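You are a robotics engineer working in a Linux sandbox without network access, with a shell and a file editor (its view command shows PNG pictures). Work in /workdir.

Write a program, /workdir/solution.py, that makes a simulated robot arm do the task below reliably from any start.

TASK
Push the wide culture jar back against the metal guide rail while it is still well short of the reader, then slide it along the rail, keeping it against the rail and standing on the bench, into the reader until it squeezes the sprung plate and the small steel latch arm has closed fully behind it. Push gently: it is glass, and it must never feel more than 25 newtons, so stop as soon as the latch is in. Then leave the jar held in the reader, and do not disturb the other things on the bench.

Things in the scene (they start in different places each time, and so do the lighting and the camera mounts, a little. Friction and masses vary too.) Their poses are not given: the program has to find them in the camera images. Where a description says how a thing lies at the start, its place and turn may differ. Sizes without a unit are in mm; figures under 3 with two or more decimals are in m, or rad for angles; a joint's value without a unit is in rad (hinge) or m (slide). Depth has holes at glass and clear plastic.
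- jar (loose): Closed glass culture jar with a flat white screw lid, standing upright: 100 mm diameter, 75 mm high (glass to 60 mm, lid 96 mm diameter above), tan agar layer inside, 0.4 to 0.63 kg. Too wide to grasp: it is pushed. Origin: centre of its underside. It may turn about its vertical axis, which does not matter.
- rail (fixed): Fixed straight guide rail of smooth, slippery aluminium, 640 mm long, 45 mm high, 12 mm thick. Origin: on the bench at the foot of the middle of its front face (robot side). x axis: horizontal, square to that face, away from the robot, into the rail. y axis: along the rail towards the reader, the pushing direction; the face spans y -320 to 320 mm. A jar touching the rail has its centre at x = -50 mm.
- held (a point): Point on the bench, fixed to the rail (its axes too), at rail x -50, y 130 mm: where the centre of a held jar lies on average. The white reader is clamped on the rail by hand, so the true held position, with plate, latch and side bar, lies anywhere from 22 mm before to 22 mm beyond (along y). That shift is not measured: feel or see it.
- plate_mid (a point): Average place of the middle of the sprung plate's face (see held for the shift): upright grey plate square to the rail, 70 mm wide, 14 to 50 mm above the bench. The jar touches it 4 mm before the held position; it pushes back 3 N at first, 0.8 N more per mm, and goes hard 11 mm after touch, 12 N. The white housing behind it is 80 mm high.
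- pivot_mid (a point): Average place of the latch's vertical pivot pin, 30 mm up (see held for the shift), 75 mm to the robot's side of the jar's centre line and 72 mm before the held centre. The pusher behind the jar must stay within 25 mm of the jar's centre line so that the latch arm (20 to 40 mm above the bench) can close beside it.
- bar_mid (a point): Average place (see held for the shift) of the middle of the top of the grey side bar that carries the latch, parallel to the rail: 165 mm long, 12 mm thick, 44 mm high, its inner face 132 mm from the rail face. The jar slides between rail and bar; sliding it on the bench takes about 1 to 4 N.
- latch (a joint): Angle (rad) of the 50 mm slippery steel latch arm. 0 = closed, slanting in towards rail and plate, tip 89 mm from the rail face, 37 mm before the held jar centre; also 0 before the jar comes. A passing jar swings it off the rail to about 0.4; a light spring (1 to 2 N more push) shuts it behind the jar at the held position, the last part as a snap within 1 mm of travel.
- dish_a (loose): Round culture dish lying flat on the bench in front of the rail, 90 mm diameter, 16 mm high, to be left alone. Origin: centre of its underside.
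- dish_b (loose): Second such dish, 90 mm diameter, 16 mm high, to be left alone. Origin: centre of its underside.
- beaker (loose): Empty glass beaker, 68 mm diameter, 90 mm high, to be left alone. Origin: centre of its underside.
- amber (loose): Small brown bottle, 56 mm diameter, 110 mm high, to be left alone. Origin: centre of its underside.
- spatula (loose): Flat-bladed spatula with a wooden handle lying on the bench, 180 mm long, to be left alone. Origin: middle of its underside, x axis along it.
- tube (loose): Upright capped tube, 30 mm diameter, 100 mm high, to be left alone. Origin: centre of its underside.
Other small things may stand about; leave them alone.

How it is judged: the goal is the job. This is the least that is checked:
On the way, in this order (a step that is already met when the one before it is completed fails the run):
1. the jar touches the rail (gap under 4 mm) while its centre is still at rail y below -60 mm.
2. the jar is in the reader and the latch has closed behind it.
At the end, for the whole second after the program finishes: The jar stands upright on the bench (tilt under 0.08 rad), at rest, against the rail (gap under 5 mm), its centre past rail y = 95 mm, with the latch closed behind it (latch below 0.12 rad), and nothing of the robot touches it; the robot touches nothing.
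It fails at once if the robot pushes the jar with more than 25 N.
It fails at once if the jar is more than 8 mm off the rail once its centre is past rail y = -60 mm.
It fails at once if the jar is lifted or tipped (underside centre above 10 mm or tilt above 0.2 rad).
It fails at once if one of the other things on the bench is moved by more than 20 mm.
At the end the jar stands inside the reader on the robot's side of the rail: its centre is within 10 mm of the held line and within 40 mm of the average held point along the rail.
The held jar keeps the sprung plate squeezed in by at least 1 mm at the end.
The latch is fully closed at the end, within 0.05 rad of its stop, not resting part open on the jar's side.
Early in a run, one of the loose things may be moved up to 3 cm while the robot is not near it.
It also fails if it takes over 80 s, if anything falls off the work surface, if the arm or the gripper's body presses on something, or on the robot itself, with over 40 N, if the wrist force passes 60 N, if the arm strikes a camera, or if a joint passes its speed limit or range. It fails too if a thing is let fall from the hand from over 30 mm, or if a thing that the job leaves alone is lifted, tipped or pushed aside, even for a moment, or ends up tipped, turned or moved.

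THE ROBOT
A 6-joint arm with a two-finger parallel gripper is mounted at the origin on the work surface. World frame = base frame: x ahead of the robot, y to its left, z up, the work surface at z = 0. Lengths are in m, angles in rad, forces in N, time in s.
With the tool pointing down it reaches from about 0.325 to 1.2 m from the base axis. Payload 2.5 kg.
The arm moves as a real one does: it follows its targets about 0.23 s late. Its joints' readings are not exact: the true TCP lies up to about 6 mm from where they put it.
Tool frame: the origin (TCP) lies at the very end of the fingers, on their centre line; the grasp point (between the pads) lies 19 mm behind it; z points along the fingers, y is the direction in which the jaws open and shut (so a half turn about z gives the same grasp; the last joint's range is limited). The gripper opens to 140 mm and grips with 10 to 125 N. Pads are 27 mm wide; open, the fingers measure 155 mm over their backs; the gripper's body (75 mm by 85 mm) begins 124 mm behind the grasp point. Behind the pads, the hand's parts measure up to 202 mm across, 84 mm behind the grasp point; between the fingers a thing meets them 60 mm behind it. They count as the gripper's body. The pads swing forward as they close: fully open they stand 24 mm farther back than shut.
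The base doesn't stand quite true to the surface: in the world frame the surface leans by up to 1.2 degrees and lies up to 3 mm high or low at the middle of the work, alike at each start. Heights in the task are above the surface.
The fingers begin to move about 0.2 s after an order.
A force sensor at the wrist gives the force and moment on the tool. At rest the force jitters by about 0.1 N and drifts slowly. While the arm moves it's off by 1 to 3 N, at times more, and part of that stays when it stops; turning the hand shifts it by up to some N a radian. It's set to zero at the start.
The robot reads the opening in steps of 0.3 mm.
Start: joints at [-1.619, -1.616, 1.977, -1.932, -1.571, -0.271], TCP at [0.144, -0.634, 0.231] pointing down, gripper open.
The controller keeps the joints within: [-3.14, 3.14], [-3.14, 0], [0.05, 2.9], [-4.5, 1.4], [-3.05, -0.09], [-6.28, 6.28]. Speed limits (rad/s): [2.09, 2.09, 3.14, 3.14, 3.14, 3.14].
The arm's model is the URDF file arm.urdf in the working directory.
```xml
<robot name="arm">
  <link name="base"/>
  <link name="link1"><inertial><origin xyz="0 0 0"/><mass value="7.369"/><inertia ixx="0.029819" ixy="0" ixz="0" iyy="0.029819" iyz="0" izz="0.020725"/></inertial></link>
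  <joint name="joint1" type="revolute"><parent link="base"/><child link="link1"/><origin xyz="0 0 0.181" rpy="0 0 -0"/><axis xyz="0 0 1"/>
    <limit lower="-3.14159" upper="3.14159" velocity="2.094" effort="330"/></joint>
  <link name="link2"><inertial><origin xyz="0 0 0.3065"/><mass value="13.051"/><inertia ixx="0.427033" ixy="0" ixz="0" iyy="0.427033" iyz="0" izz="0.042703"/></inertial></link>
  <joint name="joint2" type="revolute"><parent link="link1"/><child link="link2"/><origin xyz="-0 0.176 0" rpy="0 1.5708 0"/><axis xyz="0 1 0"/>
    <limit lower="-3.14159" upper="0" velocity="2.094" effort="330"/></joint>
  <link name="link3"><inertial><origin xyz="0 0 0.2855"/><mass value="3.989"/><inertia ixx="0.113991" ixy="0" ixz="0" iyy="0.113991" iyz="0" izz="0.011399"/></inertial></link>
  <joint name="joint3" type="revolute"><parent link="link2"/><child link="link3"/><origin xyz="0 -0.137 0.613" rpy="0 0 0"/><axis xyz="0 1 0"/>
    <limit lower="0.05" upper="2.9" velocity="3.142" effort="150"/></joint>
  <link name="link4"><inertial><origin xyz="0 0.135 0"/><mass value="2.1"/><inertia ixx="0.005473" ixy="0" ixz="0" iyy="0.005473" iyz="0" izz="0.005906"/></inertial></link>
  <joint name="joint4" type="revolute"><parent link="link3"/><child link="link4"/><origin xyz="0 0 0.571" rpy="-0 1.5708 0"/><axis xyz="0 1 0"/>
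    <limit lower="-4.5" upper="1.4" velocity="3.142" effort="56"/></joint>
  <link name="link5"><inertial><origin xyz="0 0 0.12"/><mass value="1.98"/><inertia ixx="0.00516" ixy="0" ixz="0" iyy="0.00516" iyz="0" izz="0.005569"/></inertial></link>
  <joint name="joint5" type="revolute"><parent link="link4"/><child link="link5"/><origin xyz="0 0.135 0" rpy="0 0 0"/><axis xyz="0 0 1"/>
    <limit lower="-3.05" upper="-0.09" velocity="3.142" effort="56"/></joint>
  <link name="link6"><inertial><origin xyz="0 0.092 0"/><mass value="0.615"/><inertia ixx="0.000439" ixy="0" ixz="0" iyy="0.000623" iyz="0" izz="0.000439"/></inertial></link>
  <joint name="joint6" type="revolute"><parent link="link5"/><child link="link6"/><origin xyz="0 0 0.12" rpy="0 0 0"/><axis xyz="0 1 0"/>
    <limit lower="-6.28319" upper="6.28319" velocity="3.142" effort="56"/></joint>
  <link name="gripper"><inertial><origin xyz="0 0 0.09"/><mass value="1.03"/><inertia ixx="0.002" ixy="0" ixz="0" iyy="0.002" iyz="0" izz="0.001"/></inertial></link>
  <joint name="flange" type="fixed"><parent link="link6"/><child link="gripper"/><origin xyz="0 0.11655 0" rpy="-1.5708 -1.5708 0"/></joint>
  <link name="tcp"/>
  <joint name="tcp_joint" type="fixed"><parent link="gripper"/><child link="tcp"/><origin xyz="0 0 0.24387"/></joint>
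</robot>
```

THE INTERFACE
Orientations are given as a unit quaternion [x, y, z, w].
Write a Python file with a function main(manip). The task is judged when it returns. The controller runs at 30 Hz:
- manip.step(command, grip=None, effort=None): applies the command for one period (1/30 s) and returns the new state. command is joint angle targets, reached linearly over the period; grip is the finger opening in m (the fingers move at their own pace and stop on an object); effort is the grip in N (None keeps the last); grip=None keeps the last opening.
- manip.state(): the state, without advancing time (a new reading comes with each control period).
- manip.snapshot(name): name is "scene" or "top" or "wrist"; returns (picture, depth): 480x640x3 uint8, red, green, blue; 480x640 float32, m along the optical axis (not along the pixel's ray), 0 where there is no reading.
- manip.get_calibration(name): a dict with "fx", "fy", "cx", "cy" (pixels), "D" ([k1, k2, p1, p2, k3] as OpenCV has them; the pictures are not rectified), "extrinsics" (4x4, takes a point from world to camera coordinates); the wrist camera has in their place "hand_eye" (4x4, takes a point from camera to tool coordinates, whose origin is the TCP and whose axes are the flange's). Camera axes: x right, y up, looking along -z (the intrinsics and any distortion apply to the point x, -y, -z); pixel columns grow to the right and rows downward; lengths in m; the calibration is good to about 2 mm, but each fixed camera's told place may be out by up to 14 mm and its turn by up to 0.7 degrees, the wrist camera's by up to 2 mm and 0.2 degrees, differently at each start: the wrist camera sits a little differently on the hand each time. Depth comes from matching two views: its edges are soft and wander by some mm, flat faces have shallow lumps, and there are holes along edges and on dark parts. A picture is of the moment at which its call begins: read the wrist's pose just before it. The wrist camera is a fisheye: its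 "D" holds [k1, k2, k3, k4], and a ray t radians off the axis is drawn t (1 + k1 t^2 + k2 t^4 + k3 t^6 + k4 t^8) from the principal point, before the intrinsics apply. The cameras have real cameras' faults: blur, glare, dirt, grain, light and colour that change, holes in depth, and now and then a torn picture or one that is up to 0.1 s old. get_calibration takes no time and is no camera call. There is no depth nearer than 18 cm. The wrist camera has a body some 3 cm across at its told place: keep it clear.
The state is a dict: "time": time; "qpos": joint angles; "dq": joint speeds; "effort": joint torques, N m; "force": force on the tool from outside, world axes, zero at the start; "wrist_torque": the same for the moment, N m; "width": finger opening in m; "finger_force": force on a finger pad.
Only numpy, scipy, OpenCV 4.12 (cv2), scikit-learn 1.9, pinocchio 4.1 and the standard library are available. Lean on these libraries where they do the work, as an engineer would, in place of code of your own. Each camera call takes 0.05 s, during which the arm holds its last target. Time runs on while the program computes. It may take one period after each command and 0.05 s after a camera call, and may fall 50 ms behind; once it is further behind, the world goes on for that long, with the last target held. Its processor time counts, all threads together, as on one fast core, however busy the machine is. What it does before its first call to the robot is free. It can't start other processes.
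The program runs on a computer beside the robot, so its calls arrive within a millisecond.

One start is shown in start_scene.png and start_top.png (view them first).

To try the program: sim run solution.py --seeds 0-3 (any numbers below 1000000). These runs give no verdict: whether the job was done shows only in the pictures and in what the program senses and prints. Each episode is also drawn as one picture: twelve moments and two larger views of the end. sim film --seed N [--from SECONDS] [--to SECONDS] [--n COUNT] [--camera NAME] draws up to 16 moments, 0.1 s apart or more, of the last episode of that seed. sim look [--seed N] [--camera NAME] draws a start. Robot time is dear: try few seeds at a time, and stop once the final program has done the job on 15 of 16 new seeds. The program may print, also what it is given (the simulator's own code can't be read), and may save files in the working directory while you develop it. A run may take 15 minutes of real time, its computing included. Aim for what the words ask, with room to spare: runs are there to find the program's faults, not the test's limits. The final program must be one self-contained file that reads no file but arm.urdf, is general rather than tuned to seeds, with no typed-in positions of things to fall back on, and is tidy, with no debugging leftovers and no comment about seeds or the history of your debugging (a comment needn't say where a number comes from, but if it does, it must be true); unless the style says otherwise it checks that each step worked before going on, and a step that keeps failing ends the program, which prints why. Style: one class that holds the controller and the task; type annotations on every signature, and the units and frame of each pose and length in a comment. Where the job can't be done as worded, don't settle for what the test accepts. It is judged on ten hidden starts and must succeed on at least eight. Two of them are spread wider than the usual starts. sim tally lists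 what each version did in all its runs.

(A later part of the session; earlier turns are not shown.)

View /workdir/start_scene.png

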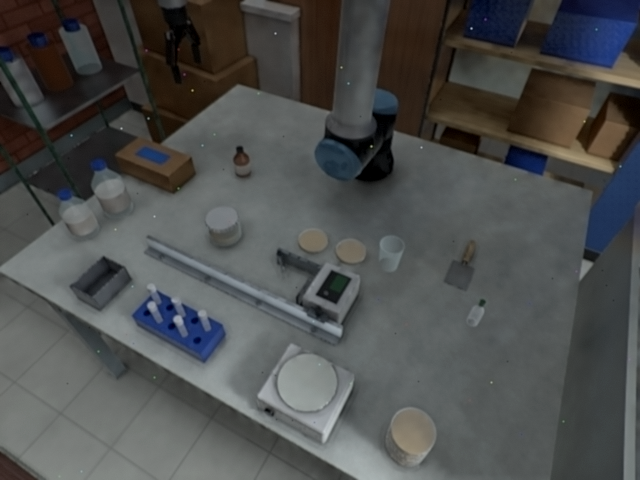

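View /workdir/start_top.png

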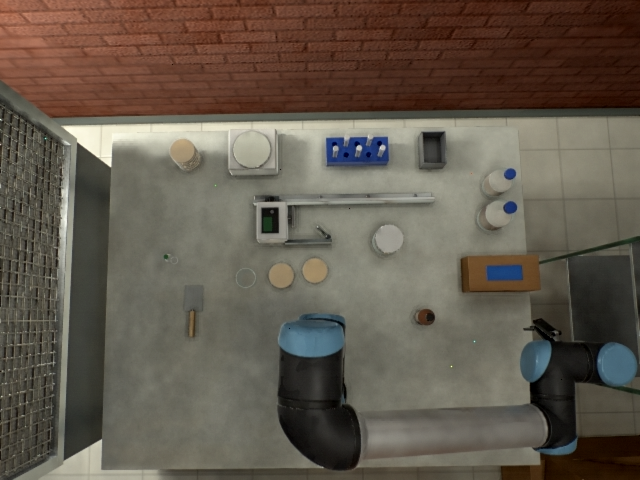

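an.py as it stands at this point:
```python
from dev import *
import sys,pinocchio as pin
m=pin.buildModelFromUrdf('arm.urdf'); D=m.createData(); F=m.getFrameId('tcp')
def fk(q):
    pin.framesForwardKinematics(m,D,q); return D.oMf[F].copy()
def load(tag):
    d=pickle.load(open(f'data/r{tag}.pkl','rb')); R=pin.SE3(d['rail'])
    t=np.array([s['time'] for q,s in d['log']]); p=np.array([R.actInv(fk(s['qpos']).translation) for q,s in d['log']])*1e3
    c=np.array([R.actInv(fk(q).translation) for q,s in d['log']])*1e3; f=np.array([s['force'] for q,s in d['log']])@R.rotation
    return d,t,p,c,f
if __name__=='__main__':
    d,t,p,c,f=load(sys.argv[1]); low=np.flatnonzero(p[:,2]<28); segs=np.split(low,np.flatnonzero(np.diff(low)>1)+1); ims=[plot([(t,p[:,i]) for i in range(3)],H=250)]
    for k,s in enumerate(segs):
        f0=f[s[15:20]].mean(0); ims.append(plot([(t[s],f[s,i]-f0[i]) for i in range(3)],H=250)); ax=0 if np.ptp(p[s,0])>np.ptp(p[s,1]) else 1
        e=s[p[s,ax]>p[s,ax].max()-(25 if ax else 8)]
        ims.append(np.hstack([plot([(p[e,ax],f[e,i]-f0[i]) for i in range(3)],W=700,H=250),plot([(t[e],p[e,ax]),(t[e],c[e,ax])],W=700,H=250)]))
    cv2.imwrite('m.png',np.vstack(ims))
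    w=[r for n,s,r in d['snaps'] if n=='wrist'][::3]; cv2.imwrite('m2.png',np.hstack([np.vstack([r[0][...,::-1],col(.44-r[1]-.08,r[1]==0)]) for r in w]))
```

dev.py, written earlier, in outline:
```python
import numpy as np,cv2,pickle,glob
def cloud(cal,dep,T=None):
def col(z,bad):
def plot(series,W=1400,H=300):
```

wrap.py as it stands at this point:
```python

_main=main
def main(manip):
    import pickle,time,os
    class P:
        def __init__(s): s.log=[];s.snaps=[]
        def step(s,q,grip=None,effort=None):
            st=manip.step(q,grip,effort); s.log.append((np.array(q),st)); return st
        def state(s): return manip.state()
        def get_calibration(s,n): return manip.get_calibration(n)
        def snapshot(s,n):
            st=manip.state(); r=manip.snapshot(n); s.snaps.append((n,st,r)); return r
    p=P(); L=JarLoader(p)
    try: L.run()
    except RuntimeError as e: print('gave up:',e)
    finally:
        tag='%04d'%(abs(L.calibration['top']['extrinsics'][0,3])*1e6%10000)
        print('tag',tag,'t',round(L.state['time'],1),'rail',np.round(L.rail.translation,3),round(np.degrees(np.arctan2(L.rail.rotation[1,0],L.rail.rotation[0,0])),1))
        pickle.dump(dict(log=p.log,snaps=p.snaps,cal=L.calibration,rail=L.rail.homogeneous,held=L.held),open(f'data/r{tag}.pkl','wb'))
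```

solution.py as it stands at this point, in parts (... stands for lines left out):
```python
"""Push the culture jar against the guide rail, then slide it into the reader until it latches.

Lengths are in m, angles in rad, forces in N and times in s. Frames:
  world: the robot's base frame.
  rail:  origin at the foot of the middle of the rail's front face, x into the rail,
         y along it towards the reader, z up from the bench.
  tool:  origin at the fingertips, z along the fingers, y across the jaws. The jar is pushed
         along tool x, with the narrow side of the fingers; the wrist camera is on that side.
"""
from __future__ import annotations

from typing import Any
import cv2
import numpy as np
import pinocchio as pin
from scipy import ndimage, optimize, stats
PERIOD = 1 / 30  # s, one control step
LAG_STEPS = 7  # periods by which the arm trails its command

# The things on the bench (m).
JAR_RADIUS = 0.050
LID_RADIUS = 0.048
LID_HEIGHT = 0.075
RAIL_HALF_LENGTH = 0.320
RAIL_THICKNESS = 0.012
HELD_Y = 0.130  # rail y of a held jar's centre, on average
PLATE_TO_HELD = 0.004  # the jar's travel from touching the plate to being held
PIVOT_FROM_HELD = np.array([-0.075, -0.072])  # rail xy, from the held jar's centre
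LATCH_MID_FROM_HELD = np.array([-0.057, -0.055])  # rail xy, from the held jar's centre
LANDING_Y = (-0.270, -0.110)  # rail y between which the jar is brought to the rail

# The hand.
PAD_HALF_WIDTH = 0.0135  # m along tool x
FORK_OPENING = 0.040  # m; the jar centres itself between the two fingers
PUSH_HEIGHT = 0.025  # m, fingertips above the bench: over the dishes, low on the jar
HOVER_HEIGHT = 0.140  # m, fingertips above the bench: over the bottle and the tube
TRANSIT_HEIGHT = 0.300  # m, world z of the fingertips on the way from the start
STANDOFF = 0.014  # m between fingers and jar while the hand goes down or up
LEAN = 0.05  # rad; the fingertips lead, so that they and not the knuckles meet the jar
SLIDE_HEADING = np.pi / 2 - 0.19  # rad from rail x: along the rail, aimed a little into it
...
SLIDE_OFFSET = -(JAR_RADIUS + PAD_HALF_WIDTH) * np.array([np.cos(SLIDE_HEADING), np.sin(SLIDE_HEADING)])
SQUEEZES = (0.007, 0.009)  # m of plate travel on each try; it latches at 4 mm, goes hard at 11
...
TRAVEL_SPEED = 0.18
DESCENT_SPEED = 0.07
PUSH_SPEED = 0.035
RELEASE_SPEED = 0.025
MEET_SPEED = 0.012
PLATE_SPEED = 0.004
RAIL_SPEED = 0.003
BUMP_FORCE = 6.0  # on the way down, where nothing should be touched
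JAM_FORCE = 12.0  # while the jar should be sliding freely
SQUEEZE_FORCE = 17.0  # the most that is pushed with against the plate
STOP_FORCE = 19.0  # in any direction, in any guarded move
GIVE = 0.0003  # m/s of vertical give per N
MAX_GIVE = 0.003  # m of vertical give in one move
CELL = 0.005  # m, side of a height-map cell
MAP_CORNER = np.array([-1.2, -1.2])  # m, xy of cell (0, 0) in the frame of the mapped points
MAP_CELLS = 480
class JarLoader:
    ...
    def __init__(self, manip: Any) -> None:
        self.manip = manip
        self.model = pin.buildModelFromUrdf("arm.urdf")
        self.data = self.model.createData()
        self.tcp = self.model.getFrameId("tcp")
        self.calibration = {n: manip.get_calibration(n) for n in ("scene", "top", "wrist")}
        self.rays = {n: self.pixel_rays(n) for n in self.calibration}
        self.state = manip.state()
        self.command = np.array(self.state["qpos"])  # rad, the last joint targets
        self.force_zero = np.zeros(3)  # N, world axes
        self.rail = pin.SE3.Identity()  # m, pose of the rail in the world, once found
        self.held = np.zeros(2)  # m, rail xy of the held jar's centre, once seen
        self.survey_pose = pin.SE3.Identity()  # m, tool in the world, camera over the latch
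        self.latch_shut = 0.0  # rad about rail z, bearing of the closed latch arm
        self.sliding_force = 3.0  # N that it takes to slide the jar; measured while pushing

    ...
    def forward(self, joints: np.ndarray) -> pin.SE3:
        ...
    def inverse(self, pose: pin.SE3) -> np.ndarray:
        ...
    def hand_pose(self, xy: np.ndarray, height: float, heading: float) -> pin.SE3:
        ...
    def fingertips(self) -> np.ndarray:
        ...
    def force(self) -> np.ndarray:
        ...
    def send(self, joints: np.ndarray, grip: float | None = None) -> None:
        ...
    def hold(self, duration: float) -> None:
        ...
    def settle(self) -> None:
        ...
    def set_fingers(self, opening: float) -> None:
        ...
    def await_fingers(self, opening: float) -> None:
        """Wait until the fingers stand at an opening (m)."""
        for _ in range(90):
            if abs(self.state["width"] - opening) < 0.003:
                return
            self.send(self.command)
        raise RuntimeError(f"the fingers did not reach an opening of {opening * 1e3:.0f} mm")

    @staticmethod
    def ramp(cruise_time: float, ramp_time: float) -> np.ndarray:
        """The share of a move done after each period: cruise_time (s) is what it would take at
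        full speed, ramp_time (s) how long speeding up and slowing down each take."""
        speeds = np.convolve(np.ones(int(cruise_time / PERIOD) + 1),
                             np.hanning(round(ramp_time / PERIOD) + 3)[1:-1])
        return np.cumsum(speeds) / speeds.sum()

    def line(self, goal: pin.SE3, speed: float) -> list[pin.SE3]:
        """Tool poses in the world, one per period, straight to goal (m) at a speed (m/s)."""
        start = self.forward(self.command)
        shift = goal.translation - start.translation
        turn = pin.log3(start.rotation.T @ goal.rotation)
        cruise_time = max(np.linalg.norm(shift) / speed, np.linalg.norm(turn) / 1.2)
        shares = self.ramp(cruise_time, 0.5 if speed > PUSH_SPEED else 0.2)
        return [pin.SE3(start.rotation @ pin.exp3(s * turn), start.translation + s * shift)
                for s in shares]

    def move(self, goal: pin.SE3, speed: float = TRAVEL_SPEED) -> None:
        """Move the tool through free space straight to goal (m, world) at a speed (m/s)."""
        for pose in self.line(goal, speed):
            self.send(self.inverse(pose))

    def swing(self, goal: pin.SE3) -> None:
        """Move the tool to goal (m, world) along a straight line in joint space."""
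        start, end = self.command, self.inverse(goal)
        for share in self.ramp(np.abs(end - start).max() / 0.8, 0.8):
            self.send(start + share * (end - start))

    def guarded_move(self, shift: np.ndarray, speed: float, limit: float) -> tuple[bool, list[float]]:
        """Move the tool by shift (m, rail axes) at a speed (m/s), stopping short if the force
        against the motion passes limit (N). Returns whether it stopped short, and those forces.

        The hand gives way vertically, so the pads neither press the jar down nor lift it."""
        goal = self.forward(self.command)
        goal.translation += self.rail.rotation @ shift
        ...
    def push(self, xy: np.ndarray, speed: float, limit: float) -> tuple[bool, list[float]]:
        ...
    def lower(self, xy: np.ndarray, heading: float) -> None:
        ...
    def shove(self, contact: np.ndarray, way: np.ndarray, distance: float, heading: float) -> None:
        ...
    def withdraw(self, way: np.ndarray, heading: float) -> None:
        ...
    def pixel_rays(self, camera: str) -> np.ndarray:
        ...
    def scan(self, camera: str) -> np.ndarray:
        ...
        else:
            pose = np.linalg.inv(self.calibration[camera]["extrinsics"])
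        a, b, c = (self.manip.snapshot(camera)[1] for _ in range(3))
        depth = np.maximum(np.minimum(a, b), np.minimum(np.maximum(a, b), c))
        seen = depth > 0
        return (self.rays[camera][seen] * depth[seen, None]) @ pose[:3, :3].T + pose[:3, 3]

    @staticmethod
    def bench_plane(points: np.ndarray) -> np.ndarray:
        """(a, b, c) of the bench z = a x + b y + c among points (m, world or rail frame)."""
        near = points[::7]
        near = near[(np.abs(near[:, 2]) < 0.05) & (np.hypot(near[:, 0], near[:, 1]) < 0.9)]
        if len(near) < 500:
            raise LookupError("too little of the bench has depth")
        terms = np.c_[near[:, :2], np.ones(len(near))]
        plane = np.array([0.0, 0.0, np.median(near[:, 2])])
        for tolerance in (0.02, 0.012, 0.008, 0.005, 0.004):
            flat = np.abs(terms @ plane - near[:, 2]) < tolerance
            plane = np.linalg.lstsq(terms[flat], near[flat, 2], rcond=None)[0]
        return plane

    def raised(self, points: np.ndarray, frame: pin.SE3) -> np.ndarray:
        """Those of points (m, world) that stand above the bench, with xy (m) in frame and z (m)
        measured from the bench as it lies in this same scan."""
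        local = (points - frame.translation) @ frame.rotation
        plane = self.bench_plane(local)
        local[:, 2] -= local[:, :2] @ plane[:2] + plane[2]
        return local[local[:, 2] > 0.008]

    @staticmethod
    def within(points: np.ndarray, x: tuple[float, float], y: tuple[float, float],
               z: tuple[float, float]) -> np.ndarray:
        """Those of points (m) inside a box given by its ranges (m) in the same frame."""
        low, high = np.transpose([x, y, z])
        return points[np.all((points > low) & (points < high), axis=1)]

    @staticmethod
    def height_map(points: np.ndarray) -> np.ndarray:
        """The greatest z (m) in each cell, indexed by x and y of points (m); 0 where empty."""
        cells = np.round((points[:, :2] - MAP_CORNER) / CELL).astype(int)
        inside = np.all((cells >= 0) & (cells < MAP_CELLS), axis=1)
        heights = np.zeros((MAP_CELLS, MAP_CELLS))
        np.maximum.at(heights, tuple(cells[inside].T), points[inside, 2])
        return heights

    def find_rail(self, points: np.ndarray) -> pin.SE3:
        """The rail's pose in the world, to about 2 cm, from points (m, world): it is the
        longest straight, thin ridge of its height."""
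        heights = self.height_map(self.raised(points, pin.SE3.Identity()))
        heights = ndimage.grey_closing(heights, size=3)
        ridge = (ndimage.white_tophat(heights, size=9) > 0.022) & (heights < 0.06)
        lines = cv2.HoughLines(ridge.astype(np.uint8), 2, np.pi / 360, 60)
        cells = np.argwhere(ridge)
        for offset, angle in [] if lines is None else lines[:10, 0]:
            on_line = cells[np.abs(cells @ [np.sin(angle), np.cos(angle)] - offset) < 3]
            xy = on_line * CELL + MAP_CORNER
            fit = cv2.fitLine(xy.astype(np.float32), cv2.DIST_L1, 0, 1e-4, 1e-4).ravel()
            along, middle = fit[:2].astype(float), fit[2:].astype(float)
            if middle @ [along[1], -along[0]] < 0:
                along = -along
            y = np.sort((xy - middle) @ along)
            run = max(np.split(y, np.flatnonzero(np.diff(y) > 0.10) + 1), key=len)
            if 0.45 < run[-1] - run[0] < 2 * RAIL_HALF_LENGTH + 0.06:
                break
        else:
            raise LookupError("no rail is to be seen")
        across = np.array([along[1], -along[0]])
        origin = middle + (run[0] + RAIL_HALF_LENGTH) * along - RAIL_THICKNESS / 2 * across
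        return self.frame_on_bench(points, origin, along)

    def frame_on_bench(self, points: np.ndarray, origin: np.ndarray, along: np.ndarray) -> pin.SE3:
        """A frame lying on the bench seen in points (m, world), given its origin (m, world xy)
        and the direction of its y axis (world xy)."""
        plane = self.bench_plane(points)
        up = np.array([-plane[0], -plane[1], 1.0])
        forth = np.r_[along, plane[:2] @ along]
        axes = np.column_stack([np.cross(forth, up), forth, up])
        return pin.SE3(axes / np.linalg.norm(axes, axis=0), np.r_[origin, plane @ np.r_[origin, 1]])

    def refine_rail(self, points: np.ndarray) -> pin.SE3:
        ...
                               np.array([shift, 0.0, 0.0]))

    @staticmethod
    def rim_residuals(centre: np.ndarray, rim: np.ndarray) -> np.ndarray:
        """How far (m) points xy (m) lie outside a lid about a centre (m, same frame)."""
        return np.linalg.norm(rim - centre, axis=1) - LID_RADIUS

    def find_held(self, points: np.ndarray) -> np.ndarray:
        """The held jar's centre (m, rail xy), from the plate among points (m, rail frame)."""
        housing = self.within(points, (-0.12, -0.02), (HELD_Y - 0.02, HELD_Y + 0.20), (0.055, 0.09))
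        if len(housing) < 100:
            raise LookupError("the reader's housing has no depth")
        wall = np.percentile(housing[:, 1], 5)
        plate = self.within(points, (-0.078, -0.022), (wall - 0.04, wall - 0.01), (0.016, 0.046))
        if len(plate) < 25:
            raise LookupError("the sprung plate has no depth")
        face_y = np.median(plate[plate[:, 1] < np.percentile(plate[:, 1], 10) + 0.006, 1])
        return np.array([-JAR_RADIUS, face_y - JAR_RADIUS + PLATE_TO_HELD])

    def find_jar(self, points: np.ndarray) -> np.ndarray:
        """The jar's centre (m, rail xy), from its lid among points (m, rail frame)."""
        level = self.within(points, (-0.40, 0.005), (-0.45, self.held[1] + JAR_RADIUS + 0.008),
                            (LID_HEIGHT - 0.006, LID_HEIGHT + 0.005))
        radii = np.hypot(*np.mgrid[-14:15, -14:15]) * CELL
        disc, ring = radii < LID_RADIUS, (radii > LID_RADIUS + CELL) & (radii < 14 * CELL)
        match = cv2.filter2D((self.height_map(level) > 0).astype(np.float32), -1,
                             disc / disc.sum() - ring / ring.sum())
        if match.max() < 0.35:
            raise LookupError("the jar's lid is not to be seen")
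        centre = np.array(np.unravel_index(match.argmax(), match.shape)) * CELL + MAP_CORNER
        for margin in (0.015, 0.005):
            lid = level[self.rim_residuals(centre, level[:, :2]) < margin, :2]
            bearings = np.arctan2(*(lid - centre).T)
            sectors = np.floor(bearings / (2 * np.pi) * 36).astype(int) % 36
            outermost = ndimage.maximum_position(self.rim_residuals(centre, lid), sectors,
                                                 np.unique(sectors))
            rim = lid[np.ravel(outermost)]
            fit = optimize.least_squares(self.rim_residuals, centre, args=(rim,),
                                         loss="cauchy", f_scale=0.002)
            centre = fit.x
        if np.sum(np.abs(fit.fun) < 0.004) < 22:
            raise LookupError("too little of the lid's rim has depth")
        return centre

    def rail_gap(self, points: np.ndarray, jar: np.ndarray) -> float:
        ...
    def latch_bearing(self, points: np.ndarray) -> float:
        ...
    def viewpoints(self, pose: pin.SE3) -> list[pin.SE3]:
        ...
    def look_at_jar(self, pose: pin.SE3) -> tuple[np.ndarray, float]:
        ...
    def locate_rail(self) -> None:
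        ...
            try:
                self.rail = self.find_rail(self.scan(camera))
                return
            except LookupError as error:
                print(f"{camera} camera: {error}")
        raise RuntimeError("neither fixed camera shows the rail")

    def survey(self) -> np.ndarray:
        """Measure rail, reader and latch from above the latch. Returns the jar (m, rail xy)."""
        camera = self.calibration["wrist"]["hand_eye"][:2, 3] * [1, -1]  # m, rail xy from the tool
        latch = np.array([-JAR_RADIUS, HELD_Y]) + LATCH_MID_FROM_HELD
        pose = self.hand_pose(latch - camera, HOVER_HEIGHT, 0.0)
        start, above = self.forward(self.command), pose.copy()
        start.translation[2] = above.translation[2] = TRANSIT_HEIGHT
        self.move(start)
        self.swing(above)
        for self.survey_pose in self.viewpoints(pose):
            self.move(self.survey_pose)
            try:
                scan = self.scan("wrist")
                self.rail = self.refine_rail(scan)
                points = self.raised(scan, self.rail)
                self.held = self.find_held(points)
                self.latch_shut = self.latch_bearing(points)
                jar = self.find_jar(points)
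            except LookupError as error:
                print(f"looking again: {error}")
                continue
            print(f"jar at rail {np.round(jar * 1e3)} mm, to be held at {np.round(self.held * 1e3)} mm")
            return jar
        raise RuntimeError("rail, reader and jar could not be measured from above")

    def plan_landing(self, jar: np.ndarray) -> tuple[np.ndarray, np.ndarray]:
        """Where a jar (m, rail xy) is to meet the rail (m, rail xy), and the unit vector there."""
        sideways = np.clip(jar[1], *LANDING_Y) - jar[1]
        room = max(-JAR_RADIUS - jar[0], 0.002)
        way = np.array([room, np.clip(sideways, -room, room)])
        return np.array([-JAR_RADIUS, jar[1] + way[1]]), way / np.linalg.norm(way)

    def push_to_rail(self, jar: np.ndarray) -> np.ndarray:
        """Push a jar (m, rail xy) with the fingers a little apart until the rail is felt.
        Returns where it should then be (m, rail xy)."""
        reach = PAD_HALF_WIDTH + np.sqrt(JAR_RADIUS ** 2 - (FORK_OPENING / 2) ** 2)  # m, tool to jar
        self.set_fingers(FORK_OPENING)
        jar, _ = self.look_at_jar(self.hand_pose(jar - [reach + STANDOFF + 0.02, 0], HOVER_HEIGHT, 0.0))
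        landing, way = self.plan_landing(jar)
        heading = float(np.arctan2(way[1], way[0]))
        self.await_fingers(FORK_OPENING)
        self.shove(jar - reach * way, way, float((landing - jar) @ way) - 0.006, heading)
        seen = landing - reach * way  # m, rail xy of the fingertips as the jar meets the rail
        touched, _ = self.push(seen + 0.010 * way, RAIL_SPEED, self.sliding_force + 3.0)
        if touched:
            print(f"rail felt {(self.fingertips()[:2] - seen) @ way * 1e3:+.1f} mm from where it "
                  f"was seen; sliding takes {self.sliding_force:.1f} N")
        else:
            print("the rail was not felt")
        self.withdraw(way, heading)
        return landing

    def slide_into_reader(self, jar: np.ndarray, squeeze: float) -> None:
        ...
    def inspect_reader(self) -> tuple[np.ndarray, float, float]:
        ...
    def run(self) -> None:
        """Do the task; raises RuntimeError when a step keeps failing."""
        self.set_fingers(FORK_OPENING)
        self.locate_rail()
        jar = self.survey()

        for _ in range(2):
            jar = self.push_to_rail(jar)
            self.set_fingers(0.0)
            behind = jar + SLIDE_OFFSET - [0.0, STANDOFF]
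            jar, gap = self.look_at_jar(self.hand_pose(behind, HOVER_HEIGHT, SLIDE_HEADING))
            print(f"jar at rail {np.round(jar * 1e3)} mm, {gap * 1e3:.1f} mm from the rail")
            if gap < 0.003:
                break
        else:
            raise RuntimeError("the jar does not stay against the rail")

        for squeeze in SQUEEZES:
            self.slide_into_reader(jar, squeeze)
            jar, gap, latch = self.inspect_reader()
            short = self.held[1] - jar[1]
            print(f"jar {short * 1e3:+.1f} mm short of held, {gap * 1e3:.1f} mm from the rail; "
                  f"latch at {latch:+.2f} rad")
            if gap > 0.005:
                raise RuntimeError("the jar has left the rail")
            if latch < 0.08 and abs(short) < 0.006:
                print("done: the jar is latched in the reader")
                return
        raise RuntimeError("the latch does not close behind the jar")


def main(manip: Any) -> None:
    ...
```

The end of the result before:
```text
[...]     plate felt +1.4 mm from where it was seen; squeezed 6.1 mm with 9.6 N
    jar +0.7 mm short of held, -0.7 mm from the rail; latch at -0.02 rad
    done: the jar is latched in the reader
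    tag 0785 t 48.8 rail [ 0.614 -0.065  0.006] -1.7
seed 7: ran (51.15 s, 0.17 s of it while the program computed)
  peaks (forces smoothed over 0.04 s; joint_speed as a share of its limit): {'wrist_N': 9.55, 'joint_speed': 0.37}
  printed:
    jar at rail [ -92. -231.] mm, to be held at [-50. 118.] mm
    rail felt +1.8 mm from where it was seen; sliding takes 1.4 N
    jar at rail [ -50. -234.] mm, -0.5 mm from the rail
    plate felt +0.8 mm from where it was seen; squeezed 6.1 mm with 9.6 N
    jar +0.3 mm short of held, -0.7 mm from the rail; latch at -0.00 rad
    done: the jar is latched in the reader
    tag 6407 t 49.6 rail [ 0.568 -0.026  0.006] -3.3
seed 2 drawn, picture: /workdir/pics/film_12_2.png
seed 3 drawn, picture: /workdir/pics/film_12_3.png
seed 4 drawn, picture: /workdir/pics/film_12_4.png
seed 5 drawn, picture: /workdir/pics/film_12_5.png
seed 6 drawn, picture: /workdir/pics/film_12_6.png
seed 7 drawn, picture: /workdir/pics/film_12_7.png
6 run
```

```bash
cd /workdir; cat > an2.py <<'E'
from an import *
ims=[];crops=[]
for tag in sys.argv[1:]:
    d,t,p,c,f=load(tag); low=np.flatnonzero(p[:,2]<31); segs=np.split(low,np.flatnonzero(np.diff(low)>1)+1); row=[]
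    for s in (segs[0],segs[-1]):
        f0=f[s[20:26]].mean(0); row.append(plot([(t[s],f[s,i]-f0[i]) for i in range(3)],W=600,H=200))
    e=s[p[s,1]>p[s,1].max()-16]; row.append(plot([(p[e,1]-p[e,1].max(),f[e,i]-f0[i]) for i in range(3)],W=450,H=200))
    w=[r for n,s_,r in d['snaps'] if n=='wrist']
    for r in(w[0],w[-1]): row.append(cv2.resize(cv2.convertScaleAbs(r[0][150:250,260:360,::-1],alpha=1.6),(200,200)))
    ims.append(np.hstack(row)); print(tag,p[s[20:-30],2].min().round(1),p[s[20:-30],2].max().round(1))
cv2.imwrite('m.png',np.vstack(ims))
E
python3 an2.py 3062 1800 1686 8433 0785 6407
```

View /workdir/m.png

View /workdir/pics/film_12_7.png

```text
3062 24.8 26.2
1800 25.0 25.6
1686 25.0 25.8
8433 25.1 26.1
0785 24.9 25.8
6407 25.0 26.3
```

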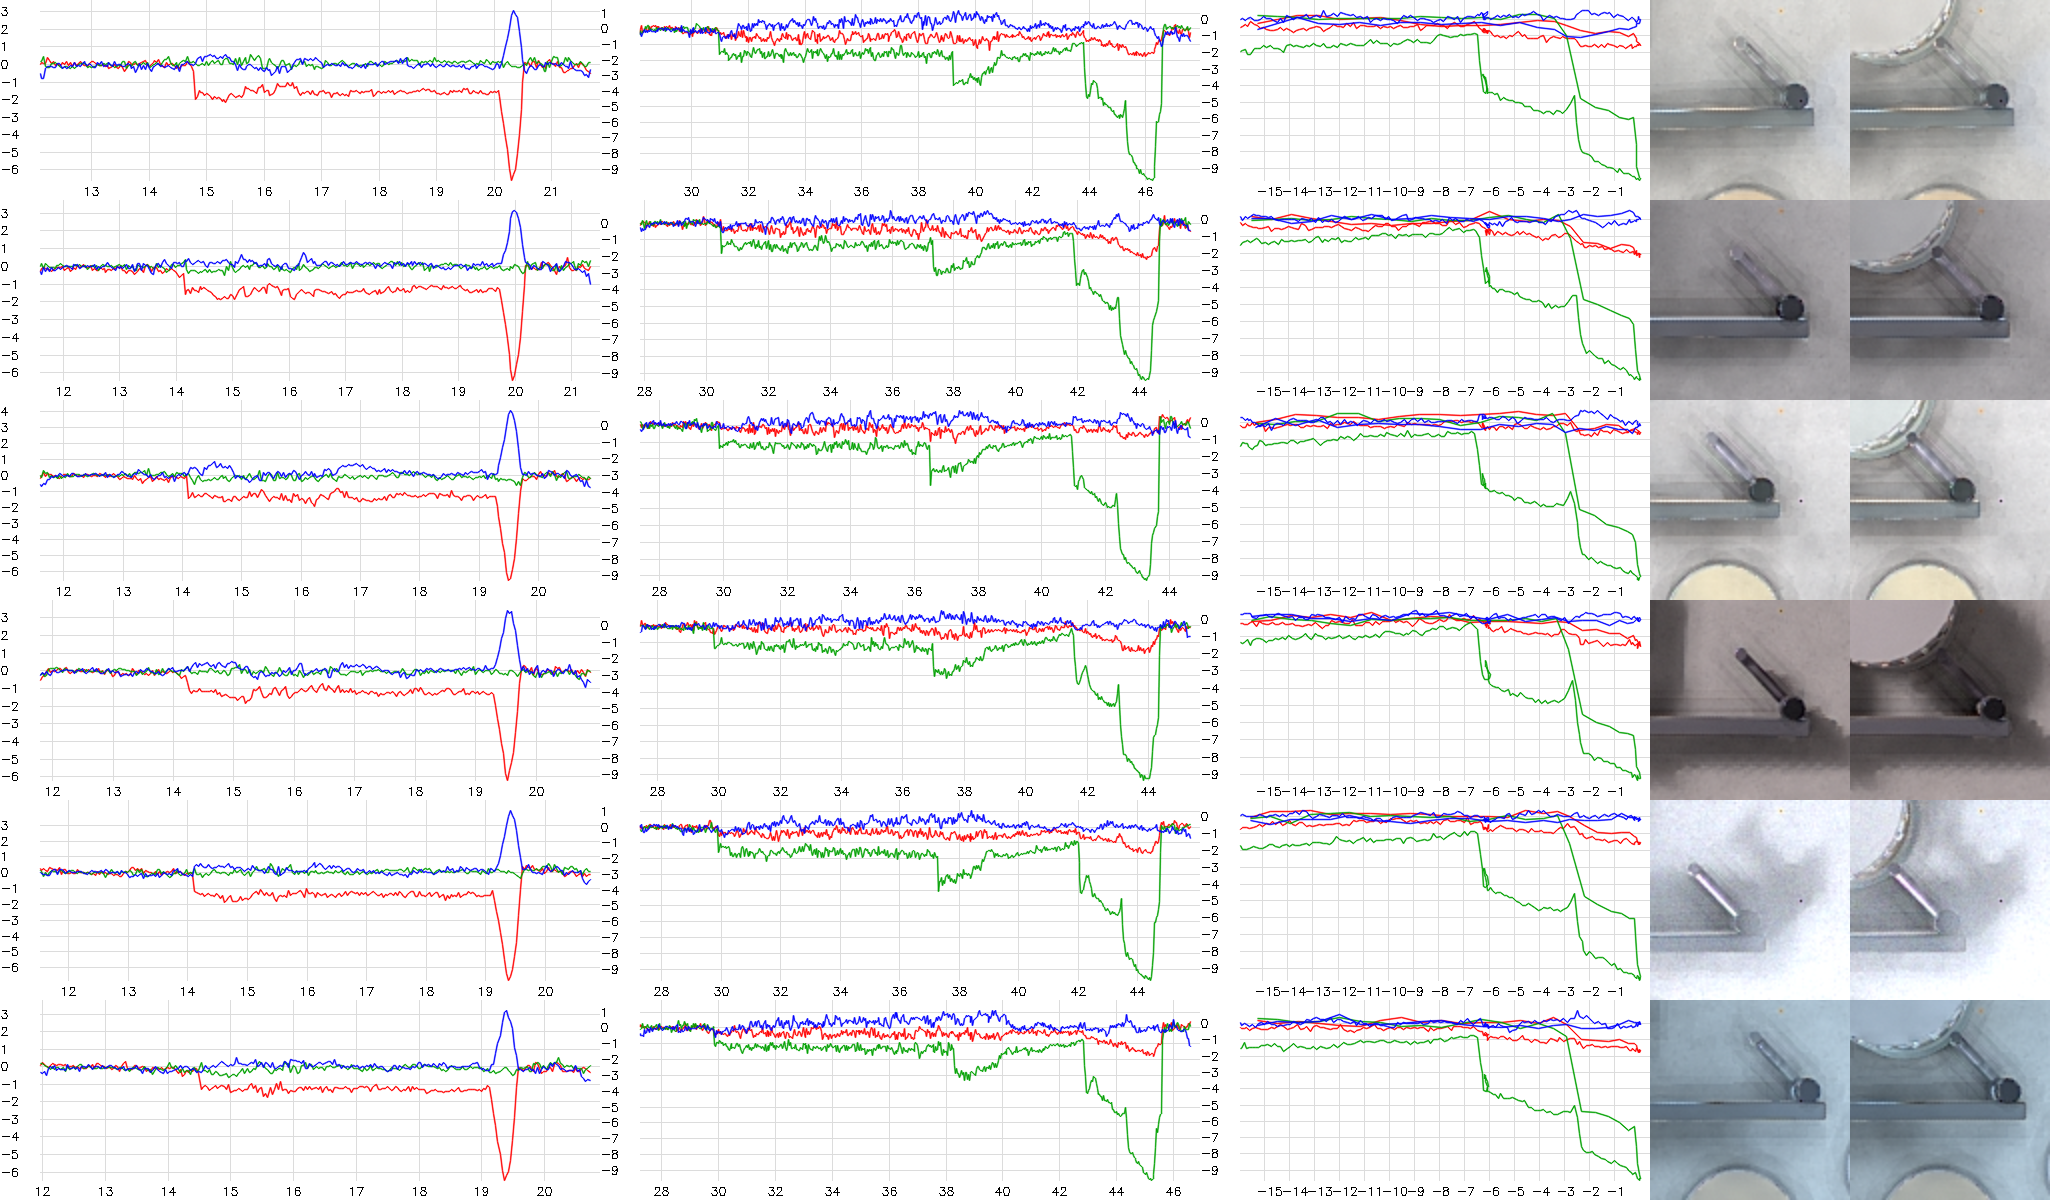

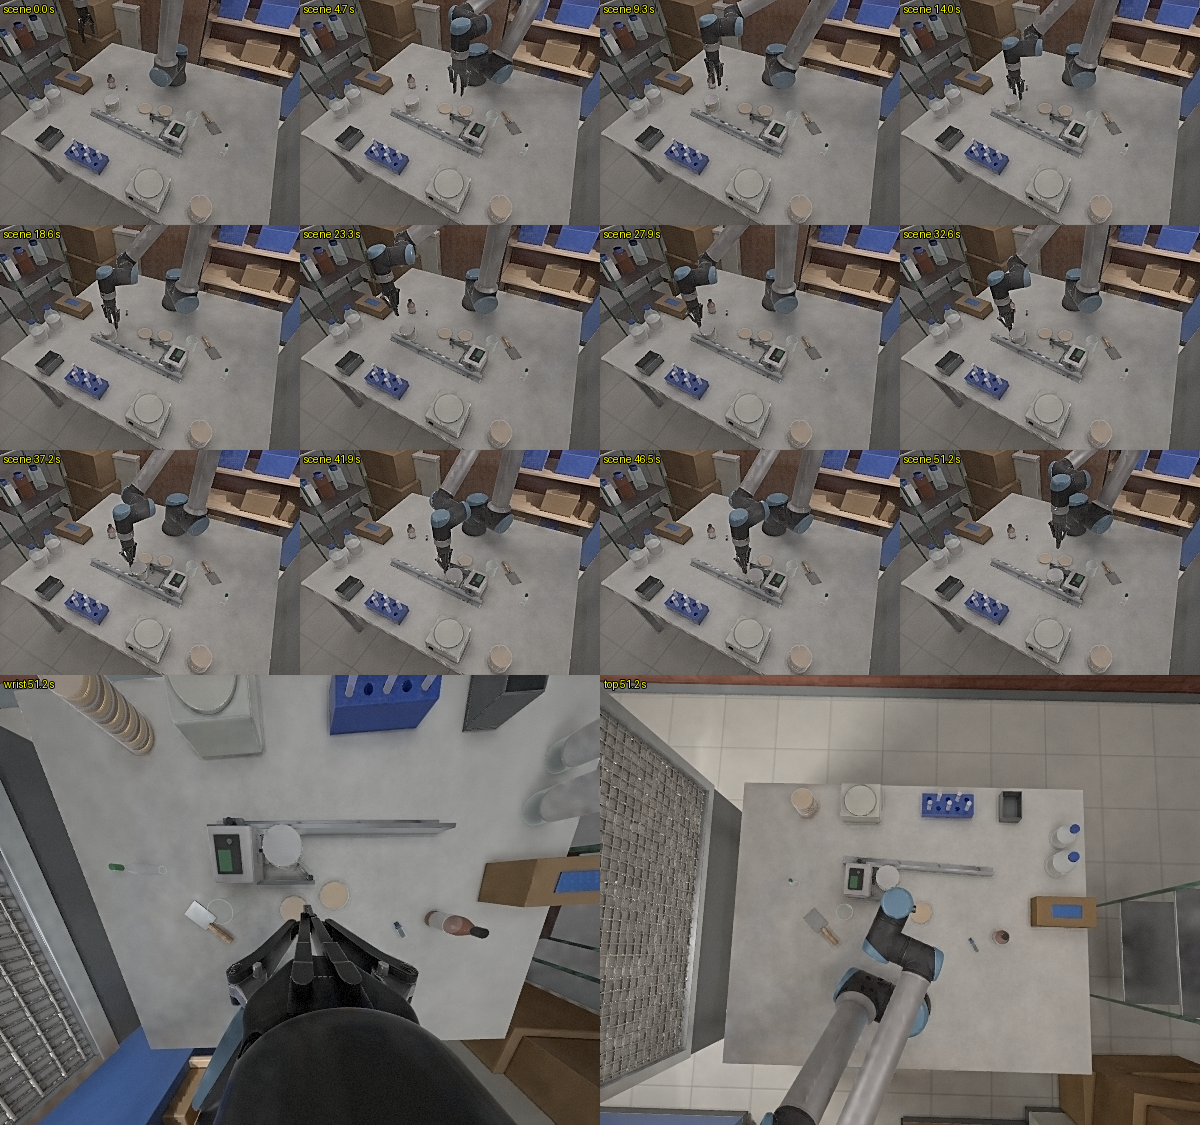

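```bash
cd /workdir; cat > t2.py <<'E'
from dev import *
src=open('solution.py').read().replace("            if 0.45 <","            print('   run',round(run[-1]-run[0],3),len(run),'maxgap',round(np.diff(run).max(),3))\n            if 0.45 <")
S={};exec(src,S)
class M:
    def __init__(s,cal,sn): s.cal=cal;s.sn=sn;s.i=0
    def get_calibration(s,n): return s.cal[n]
    def state(s): return {'qpos':np.zeros(6)}
    def snapshot(s,n): s.i+=1; return s.sn[n][s.i%3]
for f in sorted(glob.glob('data/[wr]*.pkl')):
    d=pickle.load(open(f,'rb'))
    if 'fixed' in d: m=M({'wrist':d['wc'],**{n:v[0] for n,v in d['fixed'].items()}},{n:v[1] for n,v in d['fixed'].items()})
    else: m=M(d['cal'],{'scene':[r for n,s,r in d['snaps'] if n=='scene']})
    L=S['JarLoader'](m)
    for c in m.sn:
        print(f,c,end=''); T=L.find_rail(L.scan(c))
        if 'rail' in d: print('      off',np.round(1e3*(T.translation-d['rail'][:3,3]),1))
E
python3 t2.py
```

```text
data/r0785.pkl scene   run 0.91 482 maxgap 0.005
   run 0.91 535 maxgap 0.005
   run 0.91 550 maxgap 0.005
   run 0.91 502 maxgap 0.005
   run 0.905 453 maxgap 0.005
   run 0.91 451 maxgap 0.005
   run 0.521 501 maxgap 0.005
      off [ 7.  -0.2 -4.3]
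data/r1686.pkl scene   run 0.805 249 maxgap 0.03
   run 0.805 249 maxgap 0.03
   run 0.508 449 maxgap 0.005
      off [-14.6   1.2   9.3]
data/r1800.pkl scene   run 0.49 411 maxgap 0.005
      off [-2.4 -0.  -9.4]
data/r2381.pkl scene   run 0.511 474 maxgap 0.024
      off [  6.4   0.6 -13.4]
data/r3062.pkl scene   run 0.648 464 maxgap 0.097
      off [-12.    1.3  -6.9]
data/r6407.pkl scene   run 0.487 481 maxgap 0.005
      off [-14.4   0.9  -0.9]
data/r8433.pkl scene   run 0.481 381 maxgap 0.005
      off [-2.7  0.1  2.5]
data/w0_16292.pkl top   run 1.055 513 maxgap 0.025
   run 1.055 509 maxgap 0.025
   run 1.055 515 maxgap 0.025
   run 1.055 485 maxgap 0.025
   run 1.035 438 maxgap 0.08
   run 0.638 358 maxgap 0.025
data/w0_16292.pkl scene   run 0.647 455 maxgap 0.056
data/w1_18540.pkl top   run 1.07 417 maxgap 0.02
   run 1.1 499 maxgap 0.02
   run 1.1 489 maxgap 0.02
   run 1.095 462 maxgap 0.02
   run 0.99 371 maxgap 0.02
   run 0.498 425 maxgap 0.005
data/w1_18540.pkl scene   run 0.503 516 maxgap 0.004
data/w2_19481.pkl top   run 1.065 359 maxgap 0.005
   run 1.065 578 maxgap 0.005
   run 1.11 579 maxgap 0.045
   run 1.11 514 maxgap 0.045
   run 1.065 488 maxgap 0.055
   run 0.471 368 maxgap 0.005
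data/w2_19481.pkl scene   run 0.48 433 maxgap 0.005
data/w3_20007.pkl top   run 1.095 461 maxgap 0.055
   run 1.105 556 maxgap 0.045
   run 1.105 561 maxgap 0.045
   run 1.105 478 maxgap 0.045
   run 1.16 470 maxgap 0.055
   run 0.52 365 maxgap 0.015
data/w3_20007.pkl scene   run 0.825 244 maxgap 0.03
   run 0.825 244 maxgap 0.03
   run 0.513 464 maxgap 0.005
```

```bash
cd /workdir; python3 - <<'E'
s=open('solution.py').read()
def between(a,b,new):
    global s
    i=s.index(a); j=s.index(b,i); s=s[:i]+new+s[j:]
def rep(a,b):
    global s
    assert a in s,a
    s=s.replace(a,b)
between("    def find_rail(self","    def frame_on_bench",'''    @staticmethod
    def stencil(box: tuple[float, float, float, float], turn: float) -> np.ndarray:
        """Map cells of total weight 1 about the rail's origin that cover a box (m, rail x from,
        x to, y from, y to), for a rail turned by turn (rad) about world z."""
        u, v = np.mgrid[-70:71, -70:71] * CELL
        x, y = u * np.cos(turn) + v * np.sin(turn), v * np.cos(turn) - u * np.sin(turn)
        inside = (x > box[0]) & (x < box[1]) & (y > box[2]) & (y < box[3])
        return inside / inside.sum()

    def find_rail(self, points: np.ndarray) -> pin.SE3:
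        """The rail's pose in the world (m), to about 2 cm, by matching the outline of rail,
        side bar and housing to the heights of points (m, world)."""
        heights = self.height_map(self.raised(points, pin.SE3.Identity()))
        heights = ndimage.grey_closing(heights, size=3)
        low = ((heights > 0.025) & (heights < 0.06)).astype(np.float32)
        tall = ((heights > 0.065) & (heights < 0.1)).astype(np.float32)
        best = 0.0
        for turn in np.radians(np.arange(-45, 45.1, 1.5)):
            rail, bar, lane, housing = (self.stencil(box, turn)
                                        for box in (RAIL_BOX, BAR_BOX, LANE_BOX, HOUSING_BOX))
            match = (cv2.filter2D(low, -1, 0.45 * rail + 0.2 * bar - 0.45 * lane)
                     + cv2.filter2D(tall, -1, 0.35 * housing))
            if match.max() > best:
                best, along = match.max(), np.array([-np.sin(turn), np.cos(turn)])
                origin = np.array(np.unravel_index(match.argmax(), match.shape)) * CELL + MAP_CORNER
        if best < 0.6:
            raise LookupError("rail and reader are not to be seen")
        return self.frame_on_bench(points, origin, along)

''')
rep("RAIL_HALF_LENGTH = 0.320\n","")
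rep("LANDING_Y = (-0.270, -0.110)  # rail y between which the jar is brought to the rail\n","""LANDING_Y = (-0.260, -0.110)  # rail y between which the jar is brought to the rail
# Outlines from above: rail x from, x to, y from, y to.
RAIL_BOX = (-0.001, 0.013, -0.300, 0.170)
BAR_BOX = (-0.145, -0.131, 0.050, 0.190)
HOUSING_BOX = (-0.135, -0.008, 0.198, 0.302)
LANE_BOX = (-0.070, -0.020, -0.300, 0.150)  # bare bench that the jar slides on
""")
rep("""  rail:  origin at the foot of the middle of the rail's front face, x into the rail,
         y along it towards the reader, z up from the bench.""","""  rail:  origin at the foot of the rail's front face, x into the rail, y along it towards the
         reader, z up from the bench. y is reckoned from the reader: a held jar is at HELD_Y, so
         the origin lies within 22 mm of the middle of the rail.""")
rep("HELD_Y = 0.130  # rail y of a held jar's centre, on average\n","HELD_Y = 0.130\nHELD = np.array([-JAR_RADIUS, HELD_Y])  # rail xy of a held jar's centre\n")
rep("        self.held = np.zeros(2)  # m, rail xy of the held jar's centre, once seen\n","")
rep('''    def find_held(self, points: np.ndarray) -> np.ndarray:
        """The held jar's centre (m, rail xy), from the plate among points (m, rail frame)."""''','''    def find_held(self, points: np.ndarray) -> float:
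        """The rail y (m) of a held jar's centre, from the plate among points (m, rail frame)."""''')
rep("return np.array([-JAR_RADIUS, face_y - JAR_RADIUS + PLATE_TO_HELD])","return float(face_y - JAR_RADIUS + PLATE_TO_HELD)")
between("    def survey(self)","    def plan_landing",'''    def survey(self) -> np.ndarray:
        """Measure rail, reader and latch from above the latch. Returns where to look for the
        jar (m, rail xy)."""
        camera = self.calibration["wrist"]["hand_eye"][:2, 3] * [1, -1]  # m, rail xy from the tool
        pose = self.hand_pose(HELD + LATCH_MID_FROM_HELD - camera, HOVER_HEIGHT, 0.0)
        start, above = self.forward(self.command), pose.copy()
        start.translation[2] = above.translation[2] = TRANSIT_HEIGHT
        self.move(start)
        self.swing(above)
        for viewpoint in self.viewpoints(pose):
            self.move(viewpoint)
            try:
                scan = self.scan("wrist")
                rail = self.refine_rail(scan)
                held_y = self.find_held(self.raised(scan, rail))
                rail.translation += (held_y - HELD_Y) * rail.rotation[:, 1]
                points = self.raised(scan, rail)
                self.latch_shut = self.latch_bearing(points)
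            except LookupError as error:
                print(f"looking again: {error}")
            else:
                self.rail, self.survey_pose = rail, viewpoint
                break
        else:
            raise RuntimeError("rail and reader could not be measured from above")
        try:
            return self.find_jar(points)
        except LookupError as error:
            print(f"from over the reader {error}; looking in front of the rail's open stretch")
            return np.array([-3 * JAR_RADIUS, np.mean(LANDING_Y)])

''')
rep('''        landing, way = self.plan_landing(jar)
''','''        print(f"jar at rail {np.round(jar * 1e3)} mm")
        landing, way = self.plan_landing(jar)
''')
s=s.replace("self.held[1]","HELD_Y").replace("self.held","HELD")
rep("        seen = HELD - PLATE_TO_HELD * way + SLIDE_OFFSET  # m, rail xy of the fingertips at the plate\n","        seen = HELD - PLATE_TO_HELD * way + SLIDE_OFFSET  # m, rail xy of the fingertips at first touch\n")
open('solution.py','w').write(s)
w=open('wrap.py').read().replace(",held=L.held",""); open('wrap.py','w').write(w)
E
cat > t2.py <<'E'
from dev import *
import time,pinocchio as pin
src=open('solution.py').read().replace("        best = 0.0\n","        best = 0.0; self.acc=0\n").replace("            if match.max() > best:","            self.acc=np.maximum(self.acc,match)\n            if match.max() > best:")
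S={};exec(src,S)
class M:
    def __init__(s,cal,sn): s.cal=cal;s.sn=sn;s.i=0
    def get_calibration(s,n): return s.cal[n]
    def state(s): return {'qpos':np.zeros(6)}
    def snapshot(s,n): s.i+=1; return s.sn[n][s.i%3]
from an import fk
for f in sorted(glob.glob('data/[wr]*.pkl')):
    d=pickle.load(open(f,'rb'))
    if 'fixed' in d: m=M({'wrist':d['wc'],**{n:v[0] for n,v in d['fixed'].items()}},{n:v[1] for n,v in d['fixed'].items()}); T0,s=d['views'][0]; dep=s[0][1]
    else:
        m=M(d['cal'],{'scene':[r for n,s,r in d['snaps'] if n=='scene']}); _,st,r=[x for x in d['snaps'] if x[0]=='wrist'][0]; T0=fk(st['qpos']).homogeneous; dep=r[1]
    L=S['JarLoader'](m); P=cloud(m.cal['wrist'],dep,T0)[dep>0]
    for c in m.sn:
        t=time.process_time(); L.rail=L.find_rail(L.scan(c)); t=time.process_time()-t; a=L.acc.copy(); b=a.max(); i,j=np.unravel_index(a.argmax(),a.shape); a[i-8:i+9,j-10:j+11]=0
        R=L.refine_rail(P); e=R.actInv(L.rail)
        print(f,c,'score %.2f other %.2f t %.2f'%(b,a.max(),t),'dx %.1f dang %.1f'%(e.translation[0]*1e3,np.degrees(e.rotation[1,0])),'held %.1f'%(1e3*L.find_held(L.raised(P,R))))
E
python3 t2.py
```

```text
data/r0785.pkl scene score 0.97 other 0.75 t 2.34 dx 5.6 dang 0.2 held 127.4
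data/r1686.pkl scene score 0.96 other 0.73 t 3.05 dx -11.0 dang -1.1 held 131.4
data/r1800.pkl scene score 0.96 other 0.72 t 2.73 dx 2.5 dang -0.5 held 128.5
data/r2381.pkl scene score 0.96 other 0.72 t 2.47 dx 5.1 dang 1.2 held 127.4
data/r3062.pkl scene score 0.97 other 0.74 t 2.48 dx -8.2 dang -0.8 held 117.2
data/r6407.pkl scene score 0.96 other 0.73 t 2.58 dx -13.5 dang 0.4 held 116.5
data/r8433.pkl scene score 0.96 other 0.73 t 2.34 dx 0.5 dang 1.4 held 131.6
data/w0_16292.pkl top score 0.74 other 0.59 t 2.25 dx -9.0 dang 1.1 held 109.5
data/w0_16292.pkl scene score 0.96 other 0.73 t 2.29 dx 4.6 dang 1.1 held 125.9
data/w1_18540.pkl top score 0.90 other 0.67 t 2.58 dx 7.2 dang 0.6 held 121.4
data/w1_18540.pkl scene score 0.96 other 0.74 t 2.32 dx -8.4 dang 0.7 held 117.5
data/w2_19481.pkl top score 0.89 other 0.68 t 2.30 dx 2.6 dang -0.8 held 138.5
data/w2_19481.pkl scene score 0.96 other 0.73 t 2.29 dx 2.8 dang -0.8 held 128.5
data/w3_20007.pkl top score 0.92 other 0.69 t 2.26 dx -11.3 dang 0.6 held 124.7
data/w3_20007.pkl scene score 0.96 other 0.75 t 2.23 dx -11.3 dang 0.6 held 124.7
```

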